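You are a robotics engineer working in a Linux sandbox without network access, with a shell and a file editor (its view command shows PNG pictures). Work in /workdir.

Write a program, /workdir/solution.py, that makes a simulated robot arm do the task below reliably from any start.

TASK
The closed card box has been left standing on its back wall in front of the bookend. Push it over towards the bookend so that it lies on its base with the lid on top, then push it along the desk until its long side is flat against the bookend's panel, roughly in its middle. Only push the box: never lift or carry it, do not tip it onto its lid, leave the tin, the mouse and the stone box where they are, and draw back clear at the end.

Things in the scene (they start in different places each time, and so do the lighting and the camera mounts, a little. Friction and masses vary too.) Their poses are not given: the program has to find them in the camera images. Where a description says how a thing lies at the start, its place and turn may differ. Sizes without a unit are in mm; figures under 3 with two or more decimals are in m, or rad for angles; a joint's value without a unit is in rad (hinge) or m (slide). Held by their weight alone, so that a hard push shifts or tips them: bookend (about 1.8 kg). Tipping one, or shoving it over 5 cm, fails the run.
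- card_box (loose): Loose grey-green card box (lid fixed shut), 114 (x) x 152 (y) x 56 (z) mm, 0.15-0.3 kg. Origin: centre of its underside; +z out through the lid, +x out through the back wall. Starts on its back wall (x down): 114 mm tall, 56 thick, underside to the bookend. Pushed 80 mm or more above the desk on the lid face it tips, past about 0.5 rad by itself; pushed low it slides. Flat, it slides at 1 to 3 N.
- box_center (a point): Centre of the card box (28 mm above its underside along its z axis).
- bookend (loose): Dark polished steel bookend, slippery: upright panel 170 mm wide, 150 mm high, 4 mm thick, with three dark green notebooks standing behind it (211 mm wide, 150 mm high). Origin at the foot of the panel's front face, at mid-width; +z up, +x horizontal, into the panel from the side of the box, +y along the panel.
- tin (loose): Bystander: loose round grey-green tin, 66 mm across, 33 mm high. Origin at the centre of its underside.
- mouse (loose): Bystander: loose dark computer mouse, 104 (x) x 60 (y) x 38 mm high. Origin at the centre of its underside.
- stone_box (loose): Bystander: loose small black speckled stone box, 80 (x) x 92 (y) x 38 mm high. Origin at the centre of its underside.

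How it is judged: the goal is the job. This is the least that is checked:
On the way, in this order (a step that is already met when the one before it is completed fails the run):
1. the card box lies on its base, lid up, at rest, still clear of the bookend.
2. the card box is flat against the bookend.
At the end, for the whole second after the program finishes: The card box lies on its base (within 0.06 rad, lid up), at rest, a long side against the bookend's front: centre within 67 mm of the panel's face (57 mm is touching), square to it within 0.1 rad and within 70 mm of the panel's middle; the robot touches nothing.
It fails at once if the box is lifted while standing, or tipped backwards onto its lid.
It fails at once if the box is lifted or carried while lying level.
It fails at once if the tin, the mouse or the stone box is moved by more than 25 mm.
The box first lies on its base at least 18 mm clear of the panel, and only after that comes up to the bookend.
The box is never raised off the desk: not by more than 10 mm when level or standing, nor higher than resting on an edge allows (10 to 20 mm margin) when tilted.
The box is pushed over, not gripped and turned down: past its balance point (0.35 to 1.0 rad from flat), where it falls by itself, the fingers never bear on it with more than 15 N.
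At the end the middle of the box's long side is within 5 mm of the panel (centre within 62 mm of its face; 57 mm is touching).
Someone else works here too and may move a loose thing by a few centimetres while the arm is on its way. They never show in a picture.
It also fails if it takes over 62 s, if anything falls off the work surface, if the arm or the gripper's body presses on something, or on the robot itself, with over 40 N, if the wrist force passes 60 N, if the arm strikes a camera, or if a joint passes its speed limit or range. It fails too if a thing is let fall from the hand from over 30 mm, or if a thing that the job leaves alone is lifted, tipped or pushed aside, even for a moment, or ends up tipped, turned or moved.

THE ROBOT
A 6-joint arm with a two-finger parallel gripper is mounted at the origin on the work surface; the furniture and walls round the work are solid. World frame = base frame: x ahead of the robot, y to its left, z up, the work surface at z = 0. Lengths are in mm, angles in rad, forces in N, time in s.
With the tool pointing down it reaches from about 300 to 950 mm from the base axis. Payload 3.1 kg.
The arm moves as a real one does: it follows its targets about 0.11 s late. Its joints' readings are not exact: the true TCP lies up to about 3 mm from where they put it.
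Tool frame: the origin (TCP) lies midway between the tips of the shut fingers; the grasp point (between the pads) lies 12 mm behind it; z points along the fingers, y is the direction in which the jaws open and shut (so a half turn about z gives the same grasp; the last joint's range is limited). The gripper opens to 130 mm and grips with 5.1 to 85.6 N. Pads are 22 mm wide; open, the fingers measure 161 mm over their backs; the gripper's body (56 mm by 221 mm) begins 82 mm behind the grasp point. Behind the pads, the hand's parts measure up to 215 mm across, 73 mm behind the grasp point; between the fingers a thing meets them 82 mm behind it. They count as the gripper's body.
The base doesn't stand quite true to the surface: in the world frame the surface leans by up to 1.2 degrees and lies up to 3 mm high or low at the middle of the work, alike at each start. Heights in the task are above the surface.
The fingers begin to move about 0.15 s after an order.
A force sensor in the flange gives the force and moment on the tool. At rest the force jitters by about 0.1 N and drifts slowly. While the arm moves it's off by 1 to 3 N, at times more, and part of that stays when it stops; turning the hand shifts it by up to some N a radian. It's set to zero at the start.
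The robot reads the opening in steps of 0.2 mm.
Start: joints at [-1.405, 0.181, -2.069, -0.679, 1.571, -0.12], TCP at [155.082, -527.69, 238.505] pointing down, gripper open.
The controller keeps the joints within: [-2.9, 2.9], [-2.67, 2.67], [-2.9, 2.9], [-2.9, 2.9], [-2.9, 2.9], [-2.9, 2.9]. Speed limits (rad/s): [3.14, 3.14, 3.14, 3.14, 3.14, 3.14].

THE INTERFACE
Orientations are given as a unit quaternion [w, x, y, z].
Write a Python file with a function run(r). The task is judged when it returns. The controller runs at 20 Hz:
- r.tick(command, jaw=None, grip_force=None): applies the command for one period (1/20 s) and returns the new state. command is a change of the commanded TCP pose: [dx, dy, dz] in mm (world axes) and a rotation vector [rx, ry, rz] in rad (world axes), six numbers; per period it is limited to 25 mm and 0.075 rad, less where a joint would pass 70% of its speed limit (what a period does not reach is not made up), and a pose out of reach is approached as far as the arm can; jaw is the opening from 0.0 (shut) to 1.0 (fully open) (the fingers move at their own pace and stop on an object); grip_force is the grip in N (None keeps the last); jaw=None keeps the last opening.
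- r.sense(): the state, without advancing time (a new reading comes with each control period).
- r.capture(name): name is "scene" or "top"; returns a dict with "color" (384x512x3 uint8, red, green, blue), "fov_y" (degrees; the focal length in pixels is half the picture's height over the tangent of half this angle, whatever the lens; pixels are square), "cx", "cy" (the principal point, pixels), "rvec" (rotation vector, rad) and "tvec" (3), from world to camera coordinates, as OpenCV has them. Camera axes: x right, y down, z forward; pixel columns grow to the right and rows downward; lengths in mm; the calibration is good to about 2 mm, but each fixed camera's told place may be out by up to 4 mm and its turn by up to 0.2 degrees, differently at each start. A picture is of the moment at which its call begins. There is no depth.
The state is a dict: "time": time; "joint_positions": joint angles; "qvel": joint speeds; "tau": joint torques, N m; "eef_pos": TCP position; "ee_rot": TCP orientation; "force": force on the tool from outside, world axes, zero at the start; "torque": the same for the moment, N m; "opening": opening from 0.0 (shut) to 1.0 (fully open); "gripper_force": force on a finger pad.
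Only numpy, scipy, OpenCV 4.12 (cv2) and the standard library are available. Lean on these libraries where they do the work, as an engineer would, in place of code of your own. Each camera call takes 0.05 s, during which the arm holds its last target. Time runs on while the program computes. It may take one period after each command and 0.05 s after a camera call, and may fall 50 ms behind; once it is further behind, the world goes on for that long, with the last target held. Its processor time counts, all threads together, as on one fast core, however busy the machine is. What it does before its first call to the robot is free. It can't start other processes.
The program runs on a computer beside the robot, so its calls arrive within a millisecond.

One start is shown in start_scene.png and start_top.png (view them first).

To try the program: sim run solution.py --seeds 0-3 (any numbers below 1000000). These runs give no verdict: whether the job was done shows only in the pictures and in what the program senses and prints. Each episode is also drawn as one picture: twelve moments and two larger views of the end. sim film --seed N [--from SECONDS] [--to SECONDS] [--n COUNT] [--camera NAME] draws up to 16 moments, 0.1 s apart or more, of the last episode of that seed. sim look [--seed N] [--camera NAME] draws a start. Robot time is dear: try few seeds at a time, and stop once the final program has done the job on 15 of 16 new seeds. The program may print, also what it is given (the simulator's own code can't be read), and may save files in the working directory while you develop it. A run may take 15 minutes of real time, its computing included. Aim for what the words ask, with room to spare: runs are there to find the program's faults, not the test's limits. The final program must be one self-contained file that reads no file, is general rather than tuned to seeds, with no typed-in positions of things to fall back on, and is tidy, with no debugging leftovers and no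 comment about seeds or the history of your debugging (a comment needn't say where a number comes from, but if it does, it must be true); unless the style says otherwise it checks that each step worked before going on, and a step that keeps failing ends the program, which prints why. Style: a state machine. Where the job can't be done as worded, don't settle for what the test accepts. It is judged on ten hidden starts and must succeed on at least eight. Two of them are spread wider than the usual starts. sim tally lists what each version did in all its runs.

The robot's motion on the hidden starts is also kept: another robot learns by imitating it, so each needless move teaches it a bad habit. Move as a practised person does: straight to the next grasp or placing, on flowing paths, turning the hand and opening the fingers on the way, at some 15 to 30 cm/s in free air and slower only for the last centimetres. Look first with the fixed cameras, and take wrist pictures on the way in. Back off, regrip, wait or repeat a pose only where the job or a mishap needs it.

View /workdir/start_scene.png

View /workdir/start_top.png

```bash
cd /workdir; ls -la; sim --help; sim run --help; sim look --help; sim film --help; nproc; python3 -c "import cv2,scipy,numpy;print(cv2.__version__,scipy.__version__,numpy.__version__)"
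```

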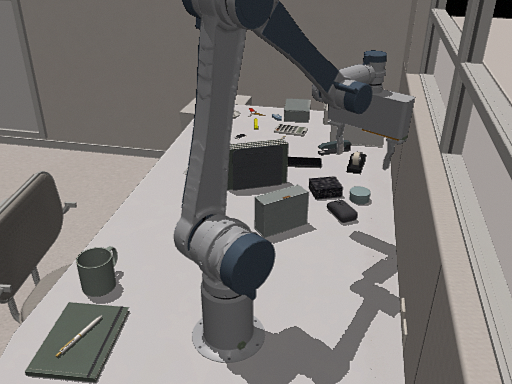

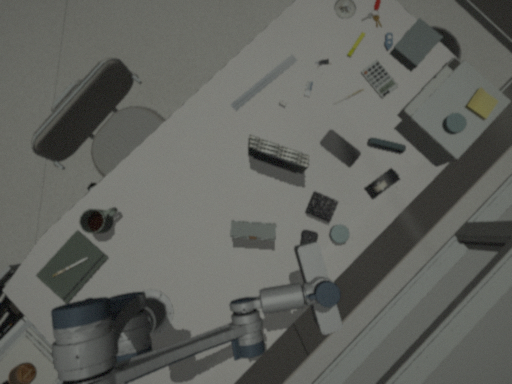

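```text
total 588
drwxr-xr-x  3 agent agent   4096 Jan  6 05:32 .
drwxr-xr-x 23 root  root    4096 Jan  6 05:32 ..
drwxr-xr-x  2 agent agent   4096 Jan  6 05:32 pics
-rw-r--r--  1 agent agent 293814 Jan  1  1970 start_scene.png
-rw-r--r--  1 agent agent 293453 Jan  1  1970 start_top.png
usage: sim [-h] {run,look,film,tally} ...

positional arguments:
  {run,look,film,tally}

options:
  -h, --help            show this help message and exit
usage: sim run [-h] [--seeds SEEDS] [--film] program

positional arguments:
  program

options:
  -h, --help     show this help message and exit
  --seeds SEEDS
  --film
usage: sim look [-h] [--seed SEED] [--camera CAMERA]

options:
  -h, --help       show this help message and exit
  --seed SEED
  --camera CAMERA
usage: sim film [-h] [--seed SEED] [--from START] [--to STOP] [--n N]
                [--camera CAMERA]

options:
  -h, --help       show this help message and exit
  --seed SEED
  --from START
  --to STOP
  --n N
  --camera CAMERA
4
4.12.0 1.16.1 2.3.5
```

```bash
cd /workdir; mkdir -p dev data; cat > dev/grab.py <<'E'
import numpy as np, pickle, time
def run(r):
    s=r.sense()
    d={n:r.capture(n) for n in("scene","top")}
    d['s']=s
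    d['top2']=r.capture('top'); d['scene2']=r.capture('scene')
    print(s)
    for n in("scene","top"): print({k:v for k,v in d[n].items() if k!='color'})
    pickle.dump(d,open('data/g_%d.pkl'%(time.time()*1000),'wb'))
E
sim run dev/grab.py --seeds 0-3; ls data pics; sim look --seed 5; sim tally
```

```text
seed 0: ran (1.5 s)
  peaks (forces smoothed over 0.04 s; joint_speed as a share of its limit): {'wrist_N': 0.02, 'joint_speed': 0.0}
  printed:
    {'time': 0.0, 'joint_positions': array([-1.40359918,  0.18480759, -2.06938189, -0.67674955,  1.57359146,
           -0.12007971]), 'qvel': array([ 0.00088925, -0.00045216, -0.00168332, -0.00065539, -0.00133215,
           -0.00017775]), 'tau': array([-2.89191974e-01, -2.15922404e+01,  1.85974517e+01, -4.43940800e+00,
            1.50972802e-01,  3.98059002e-03]), 'eef_pos': array([ 156.43403448, -526.67455579,  235.79845051]), 'ee_rot': array([-0.0033041 ,  0.80103563, -0.59860582, -0.00143887]), 'force': array([0., 0., 0.]), 'torque': array([-3.51994197e-05, -4.95267080e-04,  2.99592207e-04]), 'gripper_force': 0.0, 'opening': 1.0005215523853352}
    {'fov_y': 40.750442657044516, 'cx': 252.27849039619002, 'cy': 194.35475729748302, 'rvec': array([ 1.06355544, -2.07245206,  1.20926241]), 'tvec': array([ -72.37890902,  317.99088132, 1135.68123862])}
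    {'fov_y': 53.672363754472826, 'cx': 254.3605380549527, 'cy': 190.11469491171215, 'rvec': array([ 2.15030936, -2.14319916,  0.13002933]), 'tvec': array([-345.91541683,  456.13360625, 1322.2060953 ])}
seed 1: ran (1.5 s)
  peaks (forces smoothed over 0.04 s; joint_speed as a share of its limit): {'wrist_N': 0.02, 'joint_speed': 0.0}
  printed:
    {'time': 0.0, 'joint_positions': array([-1.40359442,  0.18481195, -2.06938853, -0.67675429,  1.5735928 ,
           -0.12006712]), 'qvel': array([-3.89955076e-04,  4.49588653e-04, -1.41049073e-03,  3.75032628e-05,
            2.22748367e-03,  1.43631343e-03]), 'tau': array([-2.87042862e-01, -2.16052361e+01,  1.86023567e+01, -4.43793623e+00,
            1.61924198e-01,  9.24532630e-03]), 'eef_pos': array([ 156.43654181, -526.67183015,  235.79391551]), 'ee_rot': array([-0.00330674,  0.80103327, -0.59860896, -0.0014407 ]), 'force': array([0., 0., 0.]), 'torque': array([0.00574043, 0.00382673, 0.00216306]), 'gripper_force': 0.0, 'opening': 1.0005215523853352}
    {'fov_y': 40.750442657044516, 'cx': 252.27849039619002, 'cy': 194.35475729748302, 'rvec': array([ 1.10681931, -2.04981989,  1.21221986]), 'tvec': array([ -40.33598782,  321.85498504, 1135.84702785])}
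    {'fov_y': 53.672363754472826, 'cx': 254.3605380549527, 'cy': 190.11469491171215, 'rvec': array([ 2.14083479, -2.18352287,  0.10939711]), 'tvec': array([-355.80931735,  433.32598602, 1327.74815973])}
seed 2: ran (1.5 s)
  peaks (forces smoothed over 0.04 s; joint_speed as a share of its limit): {'wrist_N': 0.02, 'joint_speed': 0.0}
  printed:
    {'time': 0.0, 'joint_positions': array([-1.40358801,  0.18481211, -2.06938547, -0.67675   ,  1.57358762,
           -0.1200633 ]), 'qvel': array([-0.00062064, -0.00070536,  0.00134549,  0.00078192,  0.00133115,
           -0.00153794]), 'tau': array([-2.89156371e-01, -2.16139719e+01,  1.85970644e+01, -4.43960557e+00,
            1.51872059e-01, -7.12240398e-03]), 'eef_pos': array([ 156.43872946, -526.67140436,  235.79441995]), 'ee_rot': array([-0.00330534,  0.80103405, -0.59860792, -0.00144301]), 'force': array([0., 0., 0.]), 'torque': array([-8.81220686e-05,  8.33958640e-04,  6.28882750e-04]), 'gripper_force': 0.0, 'opening': 1.0005215523853352}
    {'fov_y': 40.750442657044516, 'cx': 252.27849039619002, 'cy': 194.35475729748302, 'rvec': array([ 1.10898814, -2.05780117,  1.21678713]), 'tvec': array([ -77.51287433,  320.14800702, 1144.34497168])}
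    {'fov_y': 53.672363754472826, 'cx': 254.3605380549527, 'cy': 190.11469491171215, 'rvec': array([ 2.11389503, -2.17860071,  0.11822189]), 'tvec': array([-343.58401557,  451.54962831, 1350.82477009])}
seed 3: ran (1.5 s)
  peaks (forces smoothed over 0.04 s; joint_speed as a share of its limit): {'wrist_N': 0.02, 'joint_speed': 0.0}
  printed:
    {'time': 0.0, 'joint_positions': array([-1.40359263,  0.18481126, -2.06939022, -0.67675054,  1.57359921,
           -0.12006963]), 'qvel': array([-0.00092528,  0.00104775,  0.00037159,  0.00115015, -0.00015516,
           -0.00110354]), 'tau': array([-2.97451069e-01, -2.16286490e+01,  1.85948317e+01, -4.42848704e+00,
            1.56548683e-01, -1.40479974e-03]), 'eef_pos': array([ 156.43874654, -526.66960335,  235.79281355]), 'ee_rot': array([-0.0033107 ,  0.80103454, -0.59860724, -0.00144021]), 'force': array([0., 0., 0.]), 'torque': array([-0.00451912,  0.00070782,  0.00344504]), 'gripper_force': 0.0, 'opening': 1.0005215523853352}
    {'fov_y': 40.750442657044516, 'cx': 252.27849039619002, 'cy': 194.35475729748302, 'rvec': array([ 1.13812122, -2.04129073,  1.2284548 ]), 'tvec': array([ -64.68408452,  328.36879245, 1143.89870304])}
    {'fov_y': 53.672363754472826, 'cx': 254.3605380549527, 'cy': 190.11469491171215, 'rvec': array([ 2.13832634, -2.16749326,  0.10481063]), 'tvec': array([-349.66888434,  443.62775722, 1350.49248905])}
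4 run
data:
g_1799213596867.pkl
g_1799213596873.pkl
g_1799213596913.pkl
g_1799213596958.pkl

pics:
picture: /workdir/pics/look_1.png
version 1, dev/grab.py: 4 runs, on seeds 0-3; peak wrist force 0 N, highest fall 0 mm, largest shift of a thing to be left alone 0 mm
The program as it stands hasn't run.
```

```bash
cd /workdir; cat > dev/view.py <<'E'
import pickle,glob,cv2,numpy as np
fs=sorted(glob.glob('data/g_*.pkl'))
for n,box in(('scene',(170,100,400,270)),('top',(180,100,400,290))):
    ims=[]
    for f in fs:
        d=pickle.load(open(f,'rb'))
        c=d[n]; R=cv2.Rodrigues(c['rvec'])[0]; print(n,-R.T@c['tvec'], np.std(c['color'].astype(float)-d[n+'2']['color']))
        im=c['color'][box[1]:box[3],box[0]:box[2],::-1]
        ims.append(cv2.resize(im,None,fx=4,fy=4,interpolation=cv2.INTER_CUBIC))
    cv2.imwrite('pics/v_%s.png'%n,np.vstack([np.hstack(ims[:2]),np.hstack(ims[2:4])]))
E
python3 dev/view.py
```

View /workdir/pics/v_scene.png

View /workdir/pics/v_top.png

View /workdir/pics/look_1.png

```text
scene [-747.25583005  408.65028276  818.52291651] 1.5833386835673398
scene [-766.63503975  388.85668255  824.06893071] 1.5993615154513332
scene [-762.52090957  390.9171354   813.5566597 ] 1.4964167020519343
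scene [-757.76901376  400.02125385  828.42226896] 1.5791456631368206
top [ 280.197477   -372.61005099 1363.79543184] 2.5035781602421
top [ 264.48957117 -379.55299109 1390.20120693] 2.460522463615056
top [ 277.92235018 -361.20642113 1366.83334368] 2.416246987862991
top [ 280.01188401 -380.03862452 1385.66513535] 2.470178749161929
```

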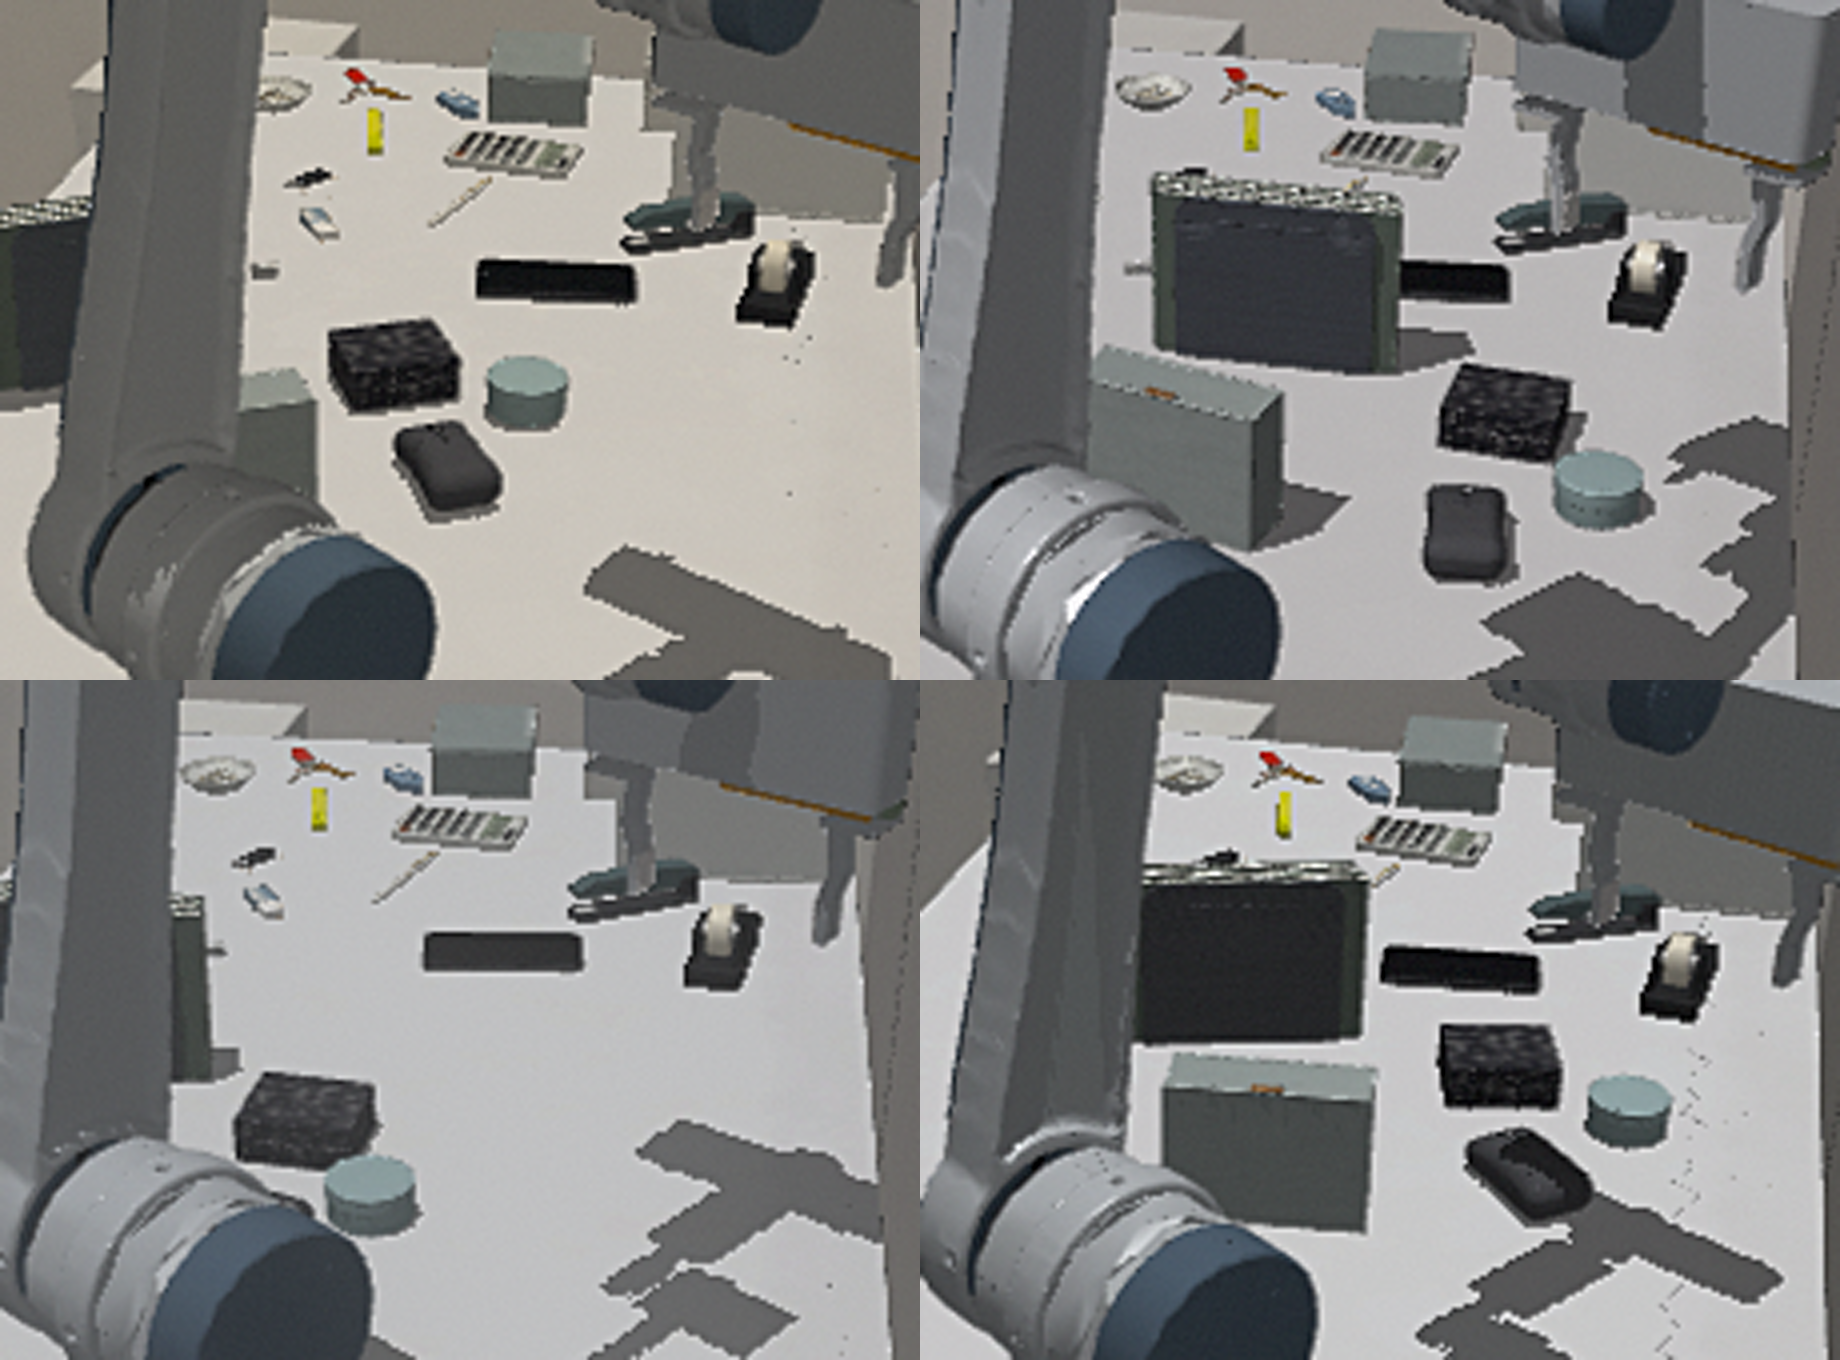

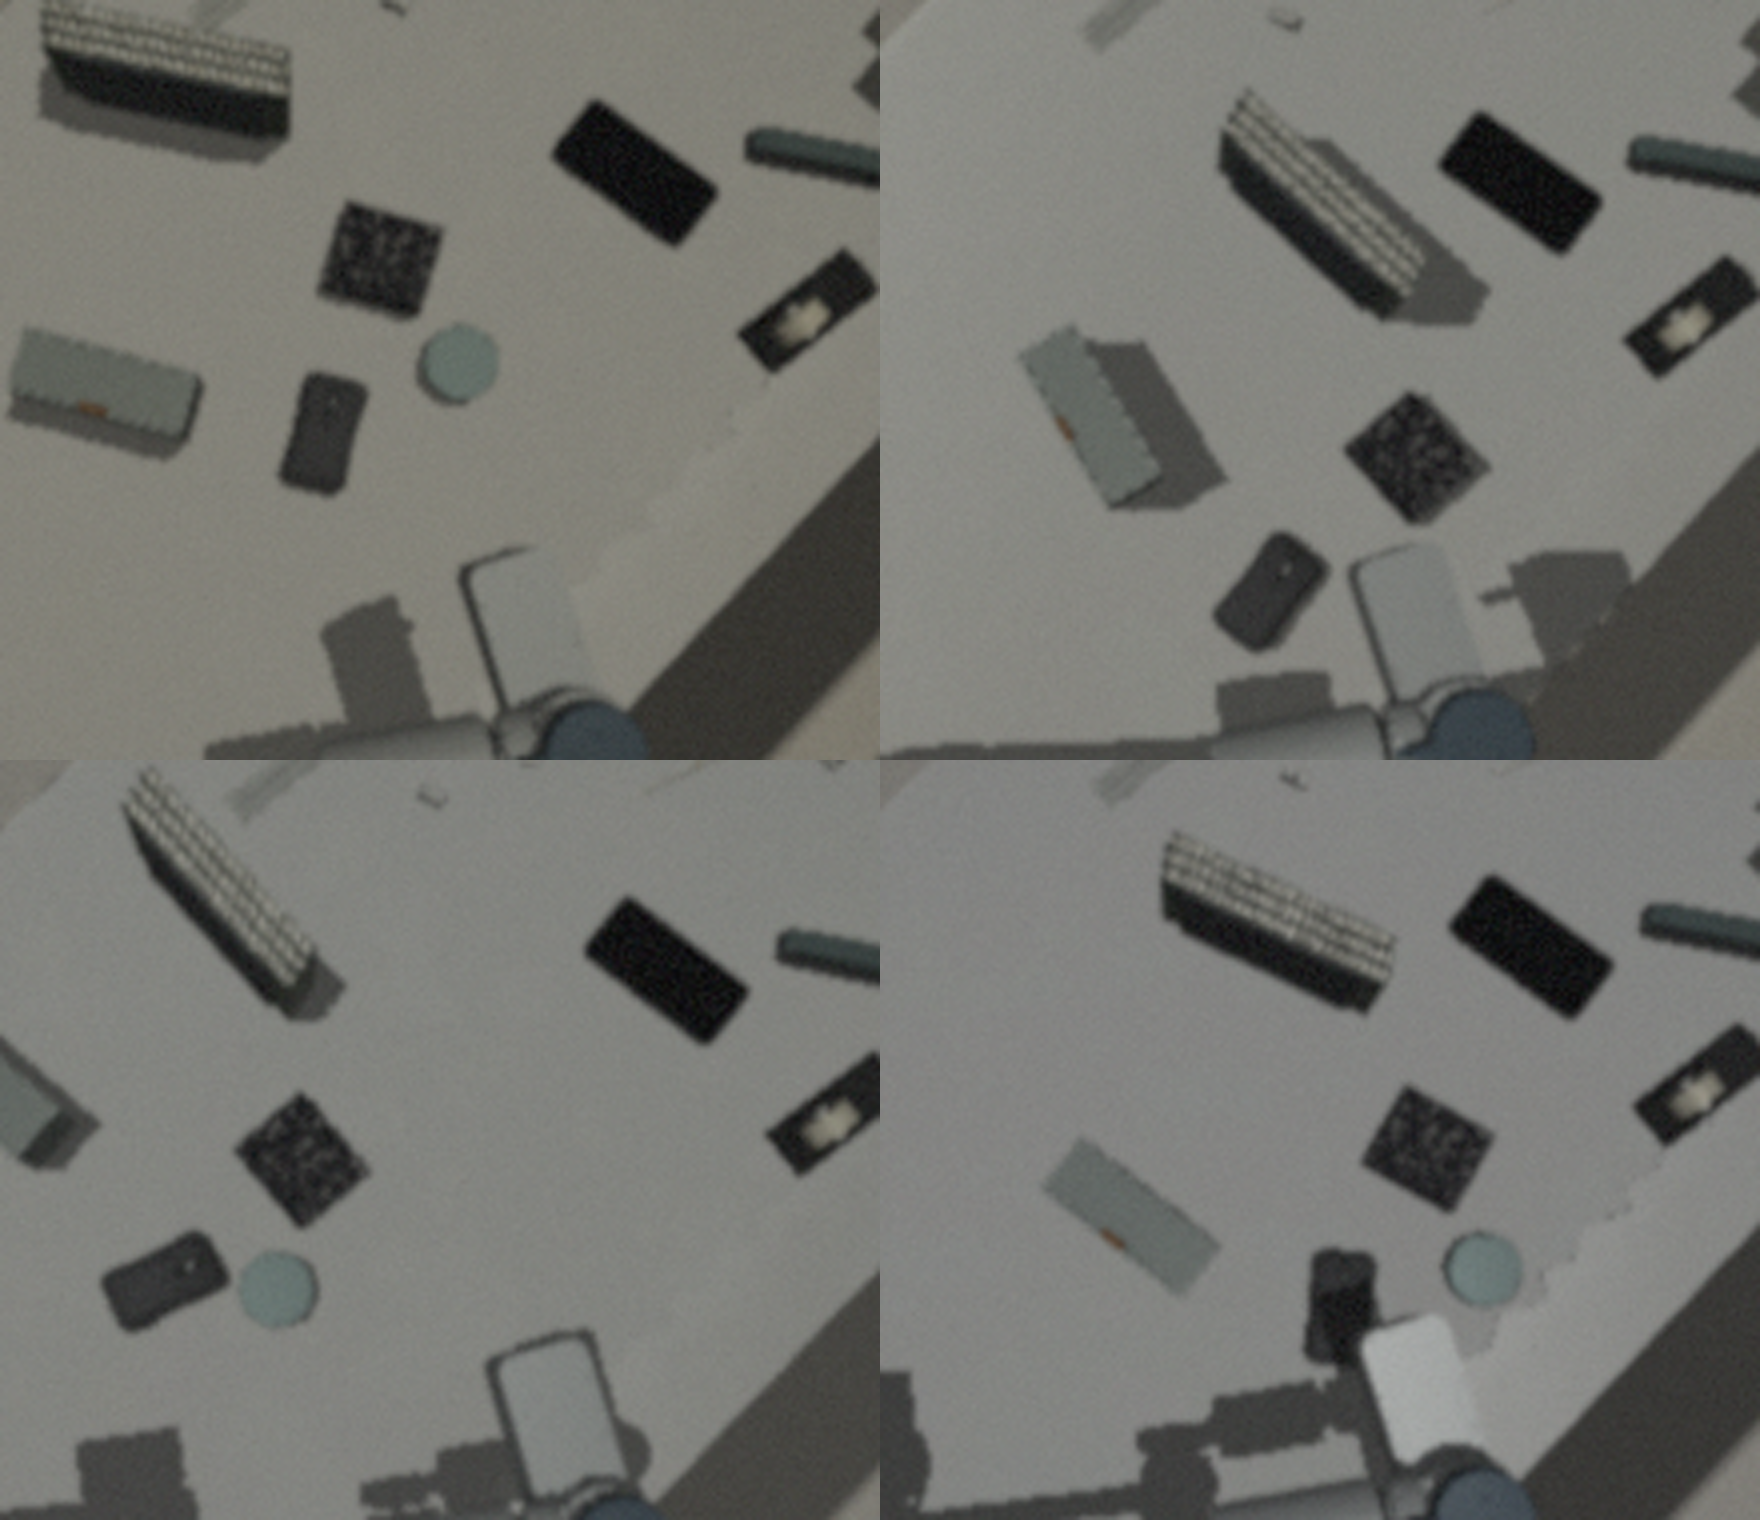

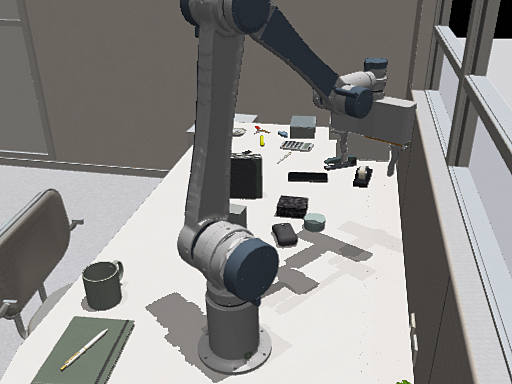

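```bash
cd /workdir; mkdir -p looks; for s in $(seq 10 49); do p=$(sim look --seed $s --camera top | awk '{print $2}'); mv $p looks/top_$s.png; done; python3 - <<'E'
import cv2,numpy as np
ims=[cv2.imread('looks/top_%d.png'%s) for s in range(10,50)]
print(ims[0].shape)
ims=[cv2.resize(i[70:330,120:400],None,fx=1.35,fy=1.35) for i in ims]
for k in range(2):
  cv2.imwrite('pics/m%d.png'%k,np.vstack([np.hstack(ims[20*k+5*j:20*k+5*j+5]) for j in range(4)]))
E
sim tally
```

View /workdir/pics/m0.png

View /workdir/pics/m1.png

```text
(384, 512, 3)
version 1, dev/grab.py: 4 runs, on seeds 0-3; peak wrist force 0 N, highest fall 0 mm, largest shift of a thing to be left alone 0 mm
The program as it stands hasn't run.
```

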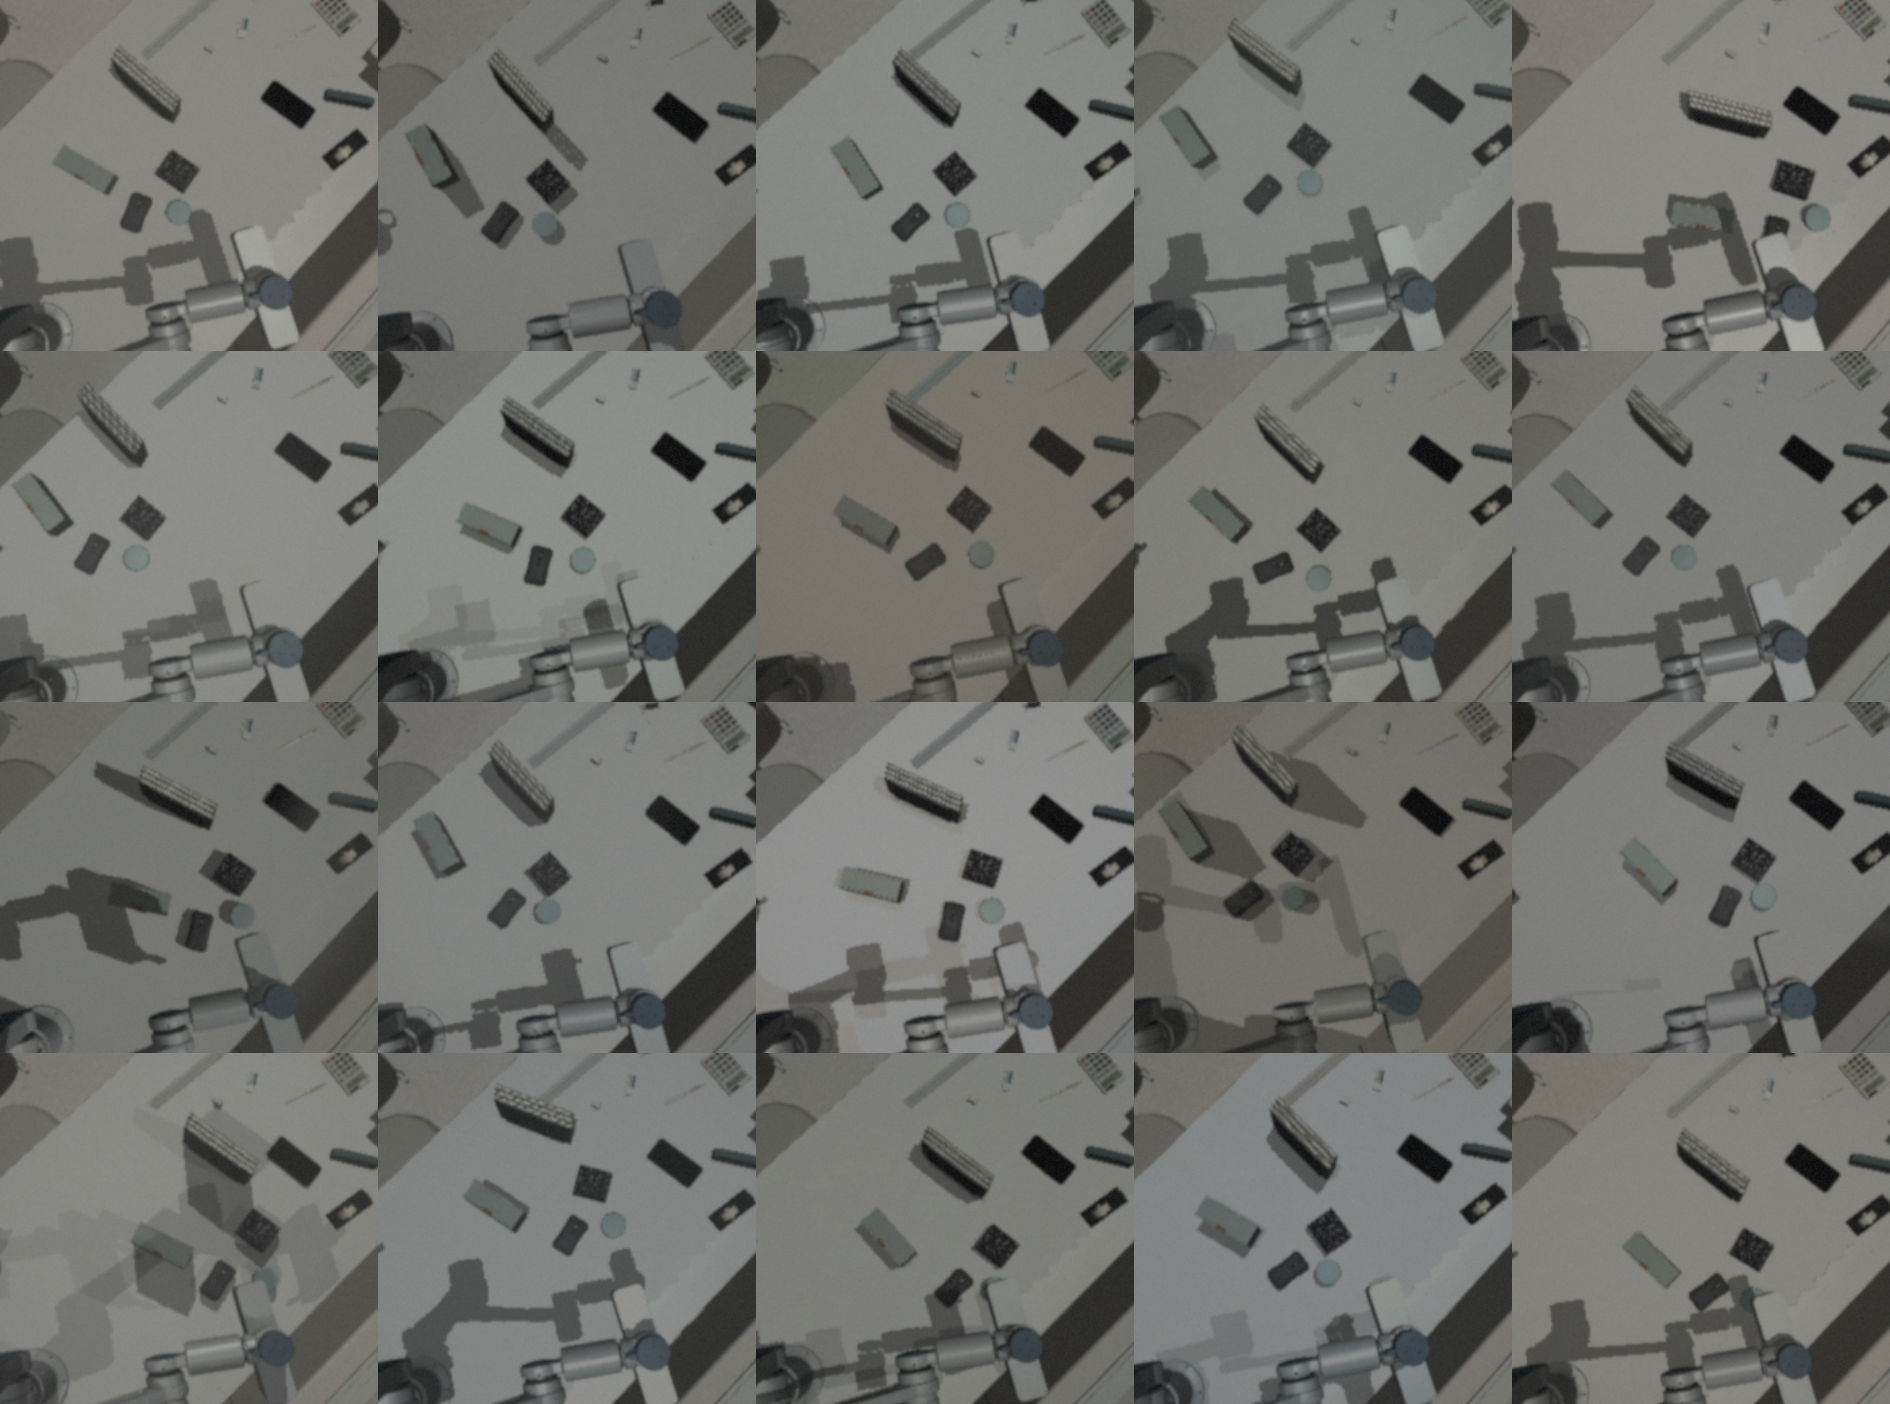

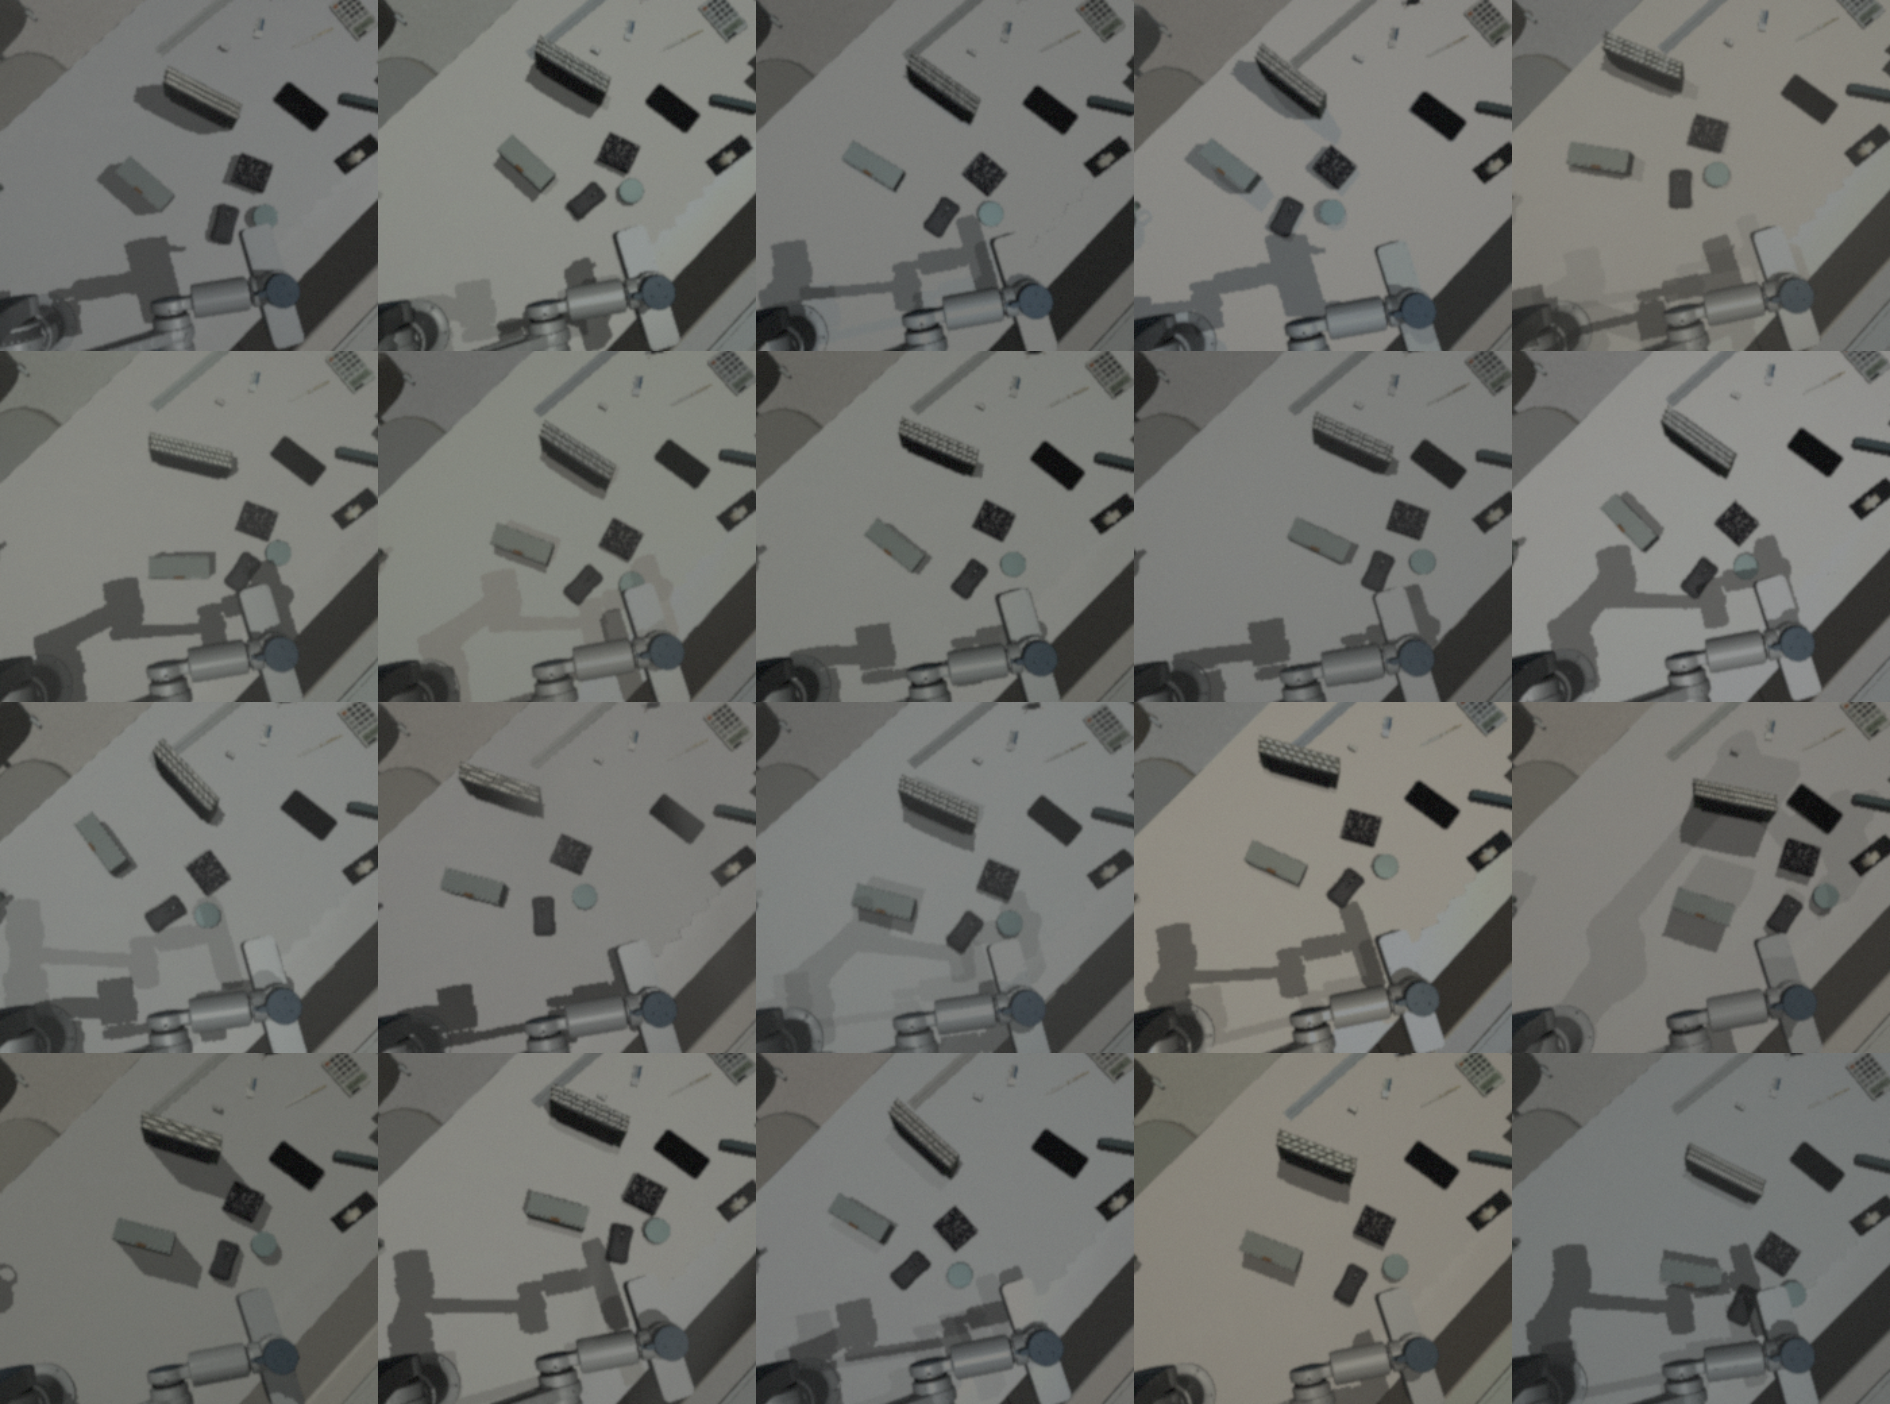

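```bash
cd /workdir; python3 - <<'E'
import cv2,numpy as np
S=[14,17,20,23,25,33,44,49,22,43]
rows=[]
for k in range(2):
  a=[];b=[]
  for s in S[5*k:5*k+5]:
    im=cv2.imread('looks/top_%d.png'%s)[70:330,120:400]
    f=np.log(cv2.GaussianBlur(im.astype(np.float32),(0,0),1.0)+3)
    g=f[...,1]-0.7*f[...,2]-0.3*f[...,0]; g-=np.median(g)
    a.append(cv2.resize(np.clip(im*1.6,0,255).astype(np.uint8),None,fx=1.35,fy=1.35))
    b.append(cv2.resize(cv2.cvtColor(np.clip(100+g*1500,0,255).astype(np.uint8),cv2.COLOR_GRAY2BGR),None,fx=1.35,fy=1.35))
  rows+= [np.hstack(a),np.hstack(b)]
cv2.imwrite('pics/g.png',np.vstack(rows))
import pickle,glob
o=[]
for f in sorted(glob.glob('data/g_*.pkl')):
    c=pickle.load(open(f,'rb'))['top']
    R=cv2.Rodrigues(c['rvec'])[0]; fo=192/np.tan(np.radians(c['fov_y']/2)); K=np.array([[fo,0,c['cx']],[0,fo,c['cy']],[0,0,1]])
    z=150
    H=K@np.c_[R[:,0],R[:,1],R[:,2]*z+c['tvec']]@np.array([[0,-.5,800],[-.5,0,50],[0,0,1]])
    o.append(cv2.warpPerspective(c['color'][...,::-1],H,(900,700),flags=cv2.WARP_INVERSE_MAP|cv2.INTER_CUBIC))
cv2.imwrite('pics/r.png',np.clip(np.vstack([np.hstack(o[:2]),np.hstack(o[2:])])*1.6,0,255))
E
```

View /workdir/pics/g.png

View /workdir/pics/r.png

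```text
[ WARN:0@0.319] global loadsave.cpp:1063 imwrite_ Unsupported depth image for selected encoder is fallbacked to CV_8U.
```

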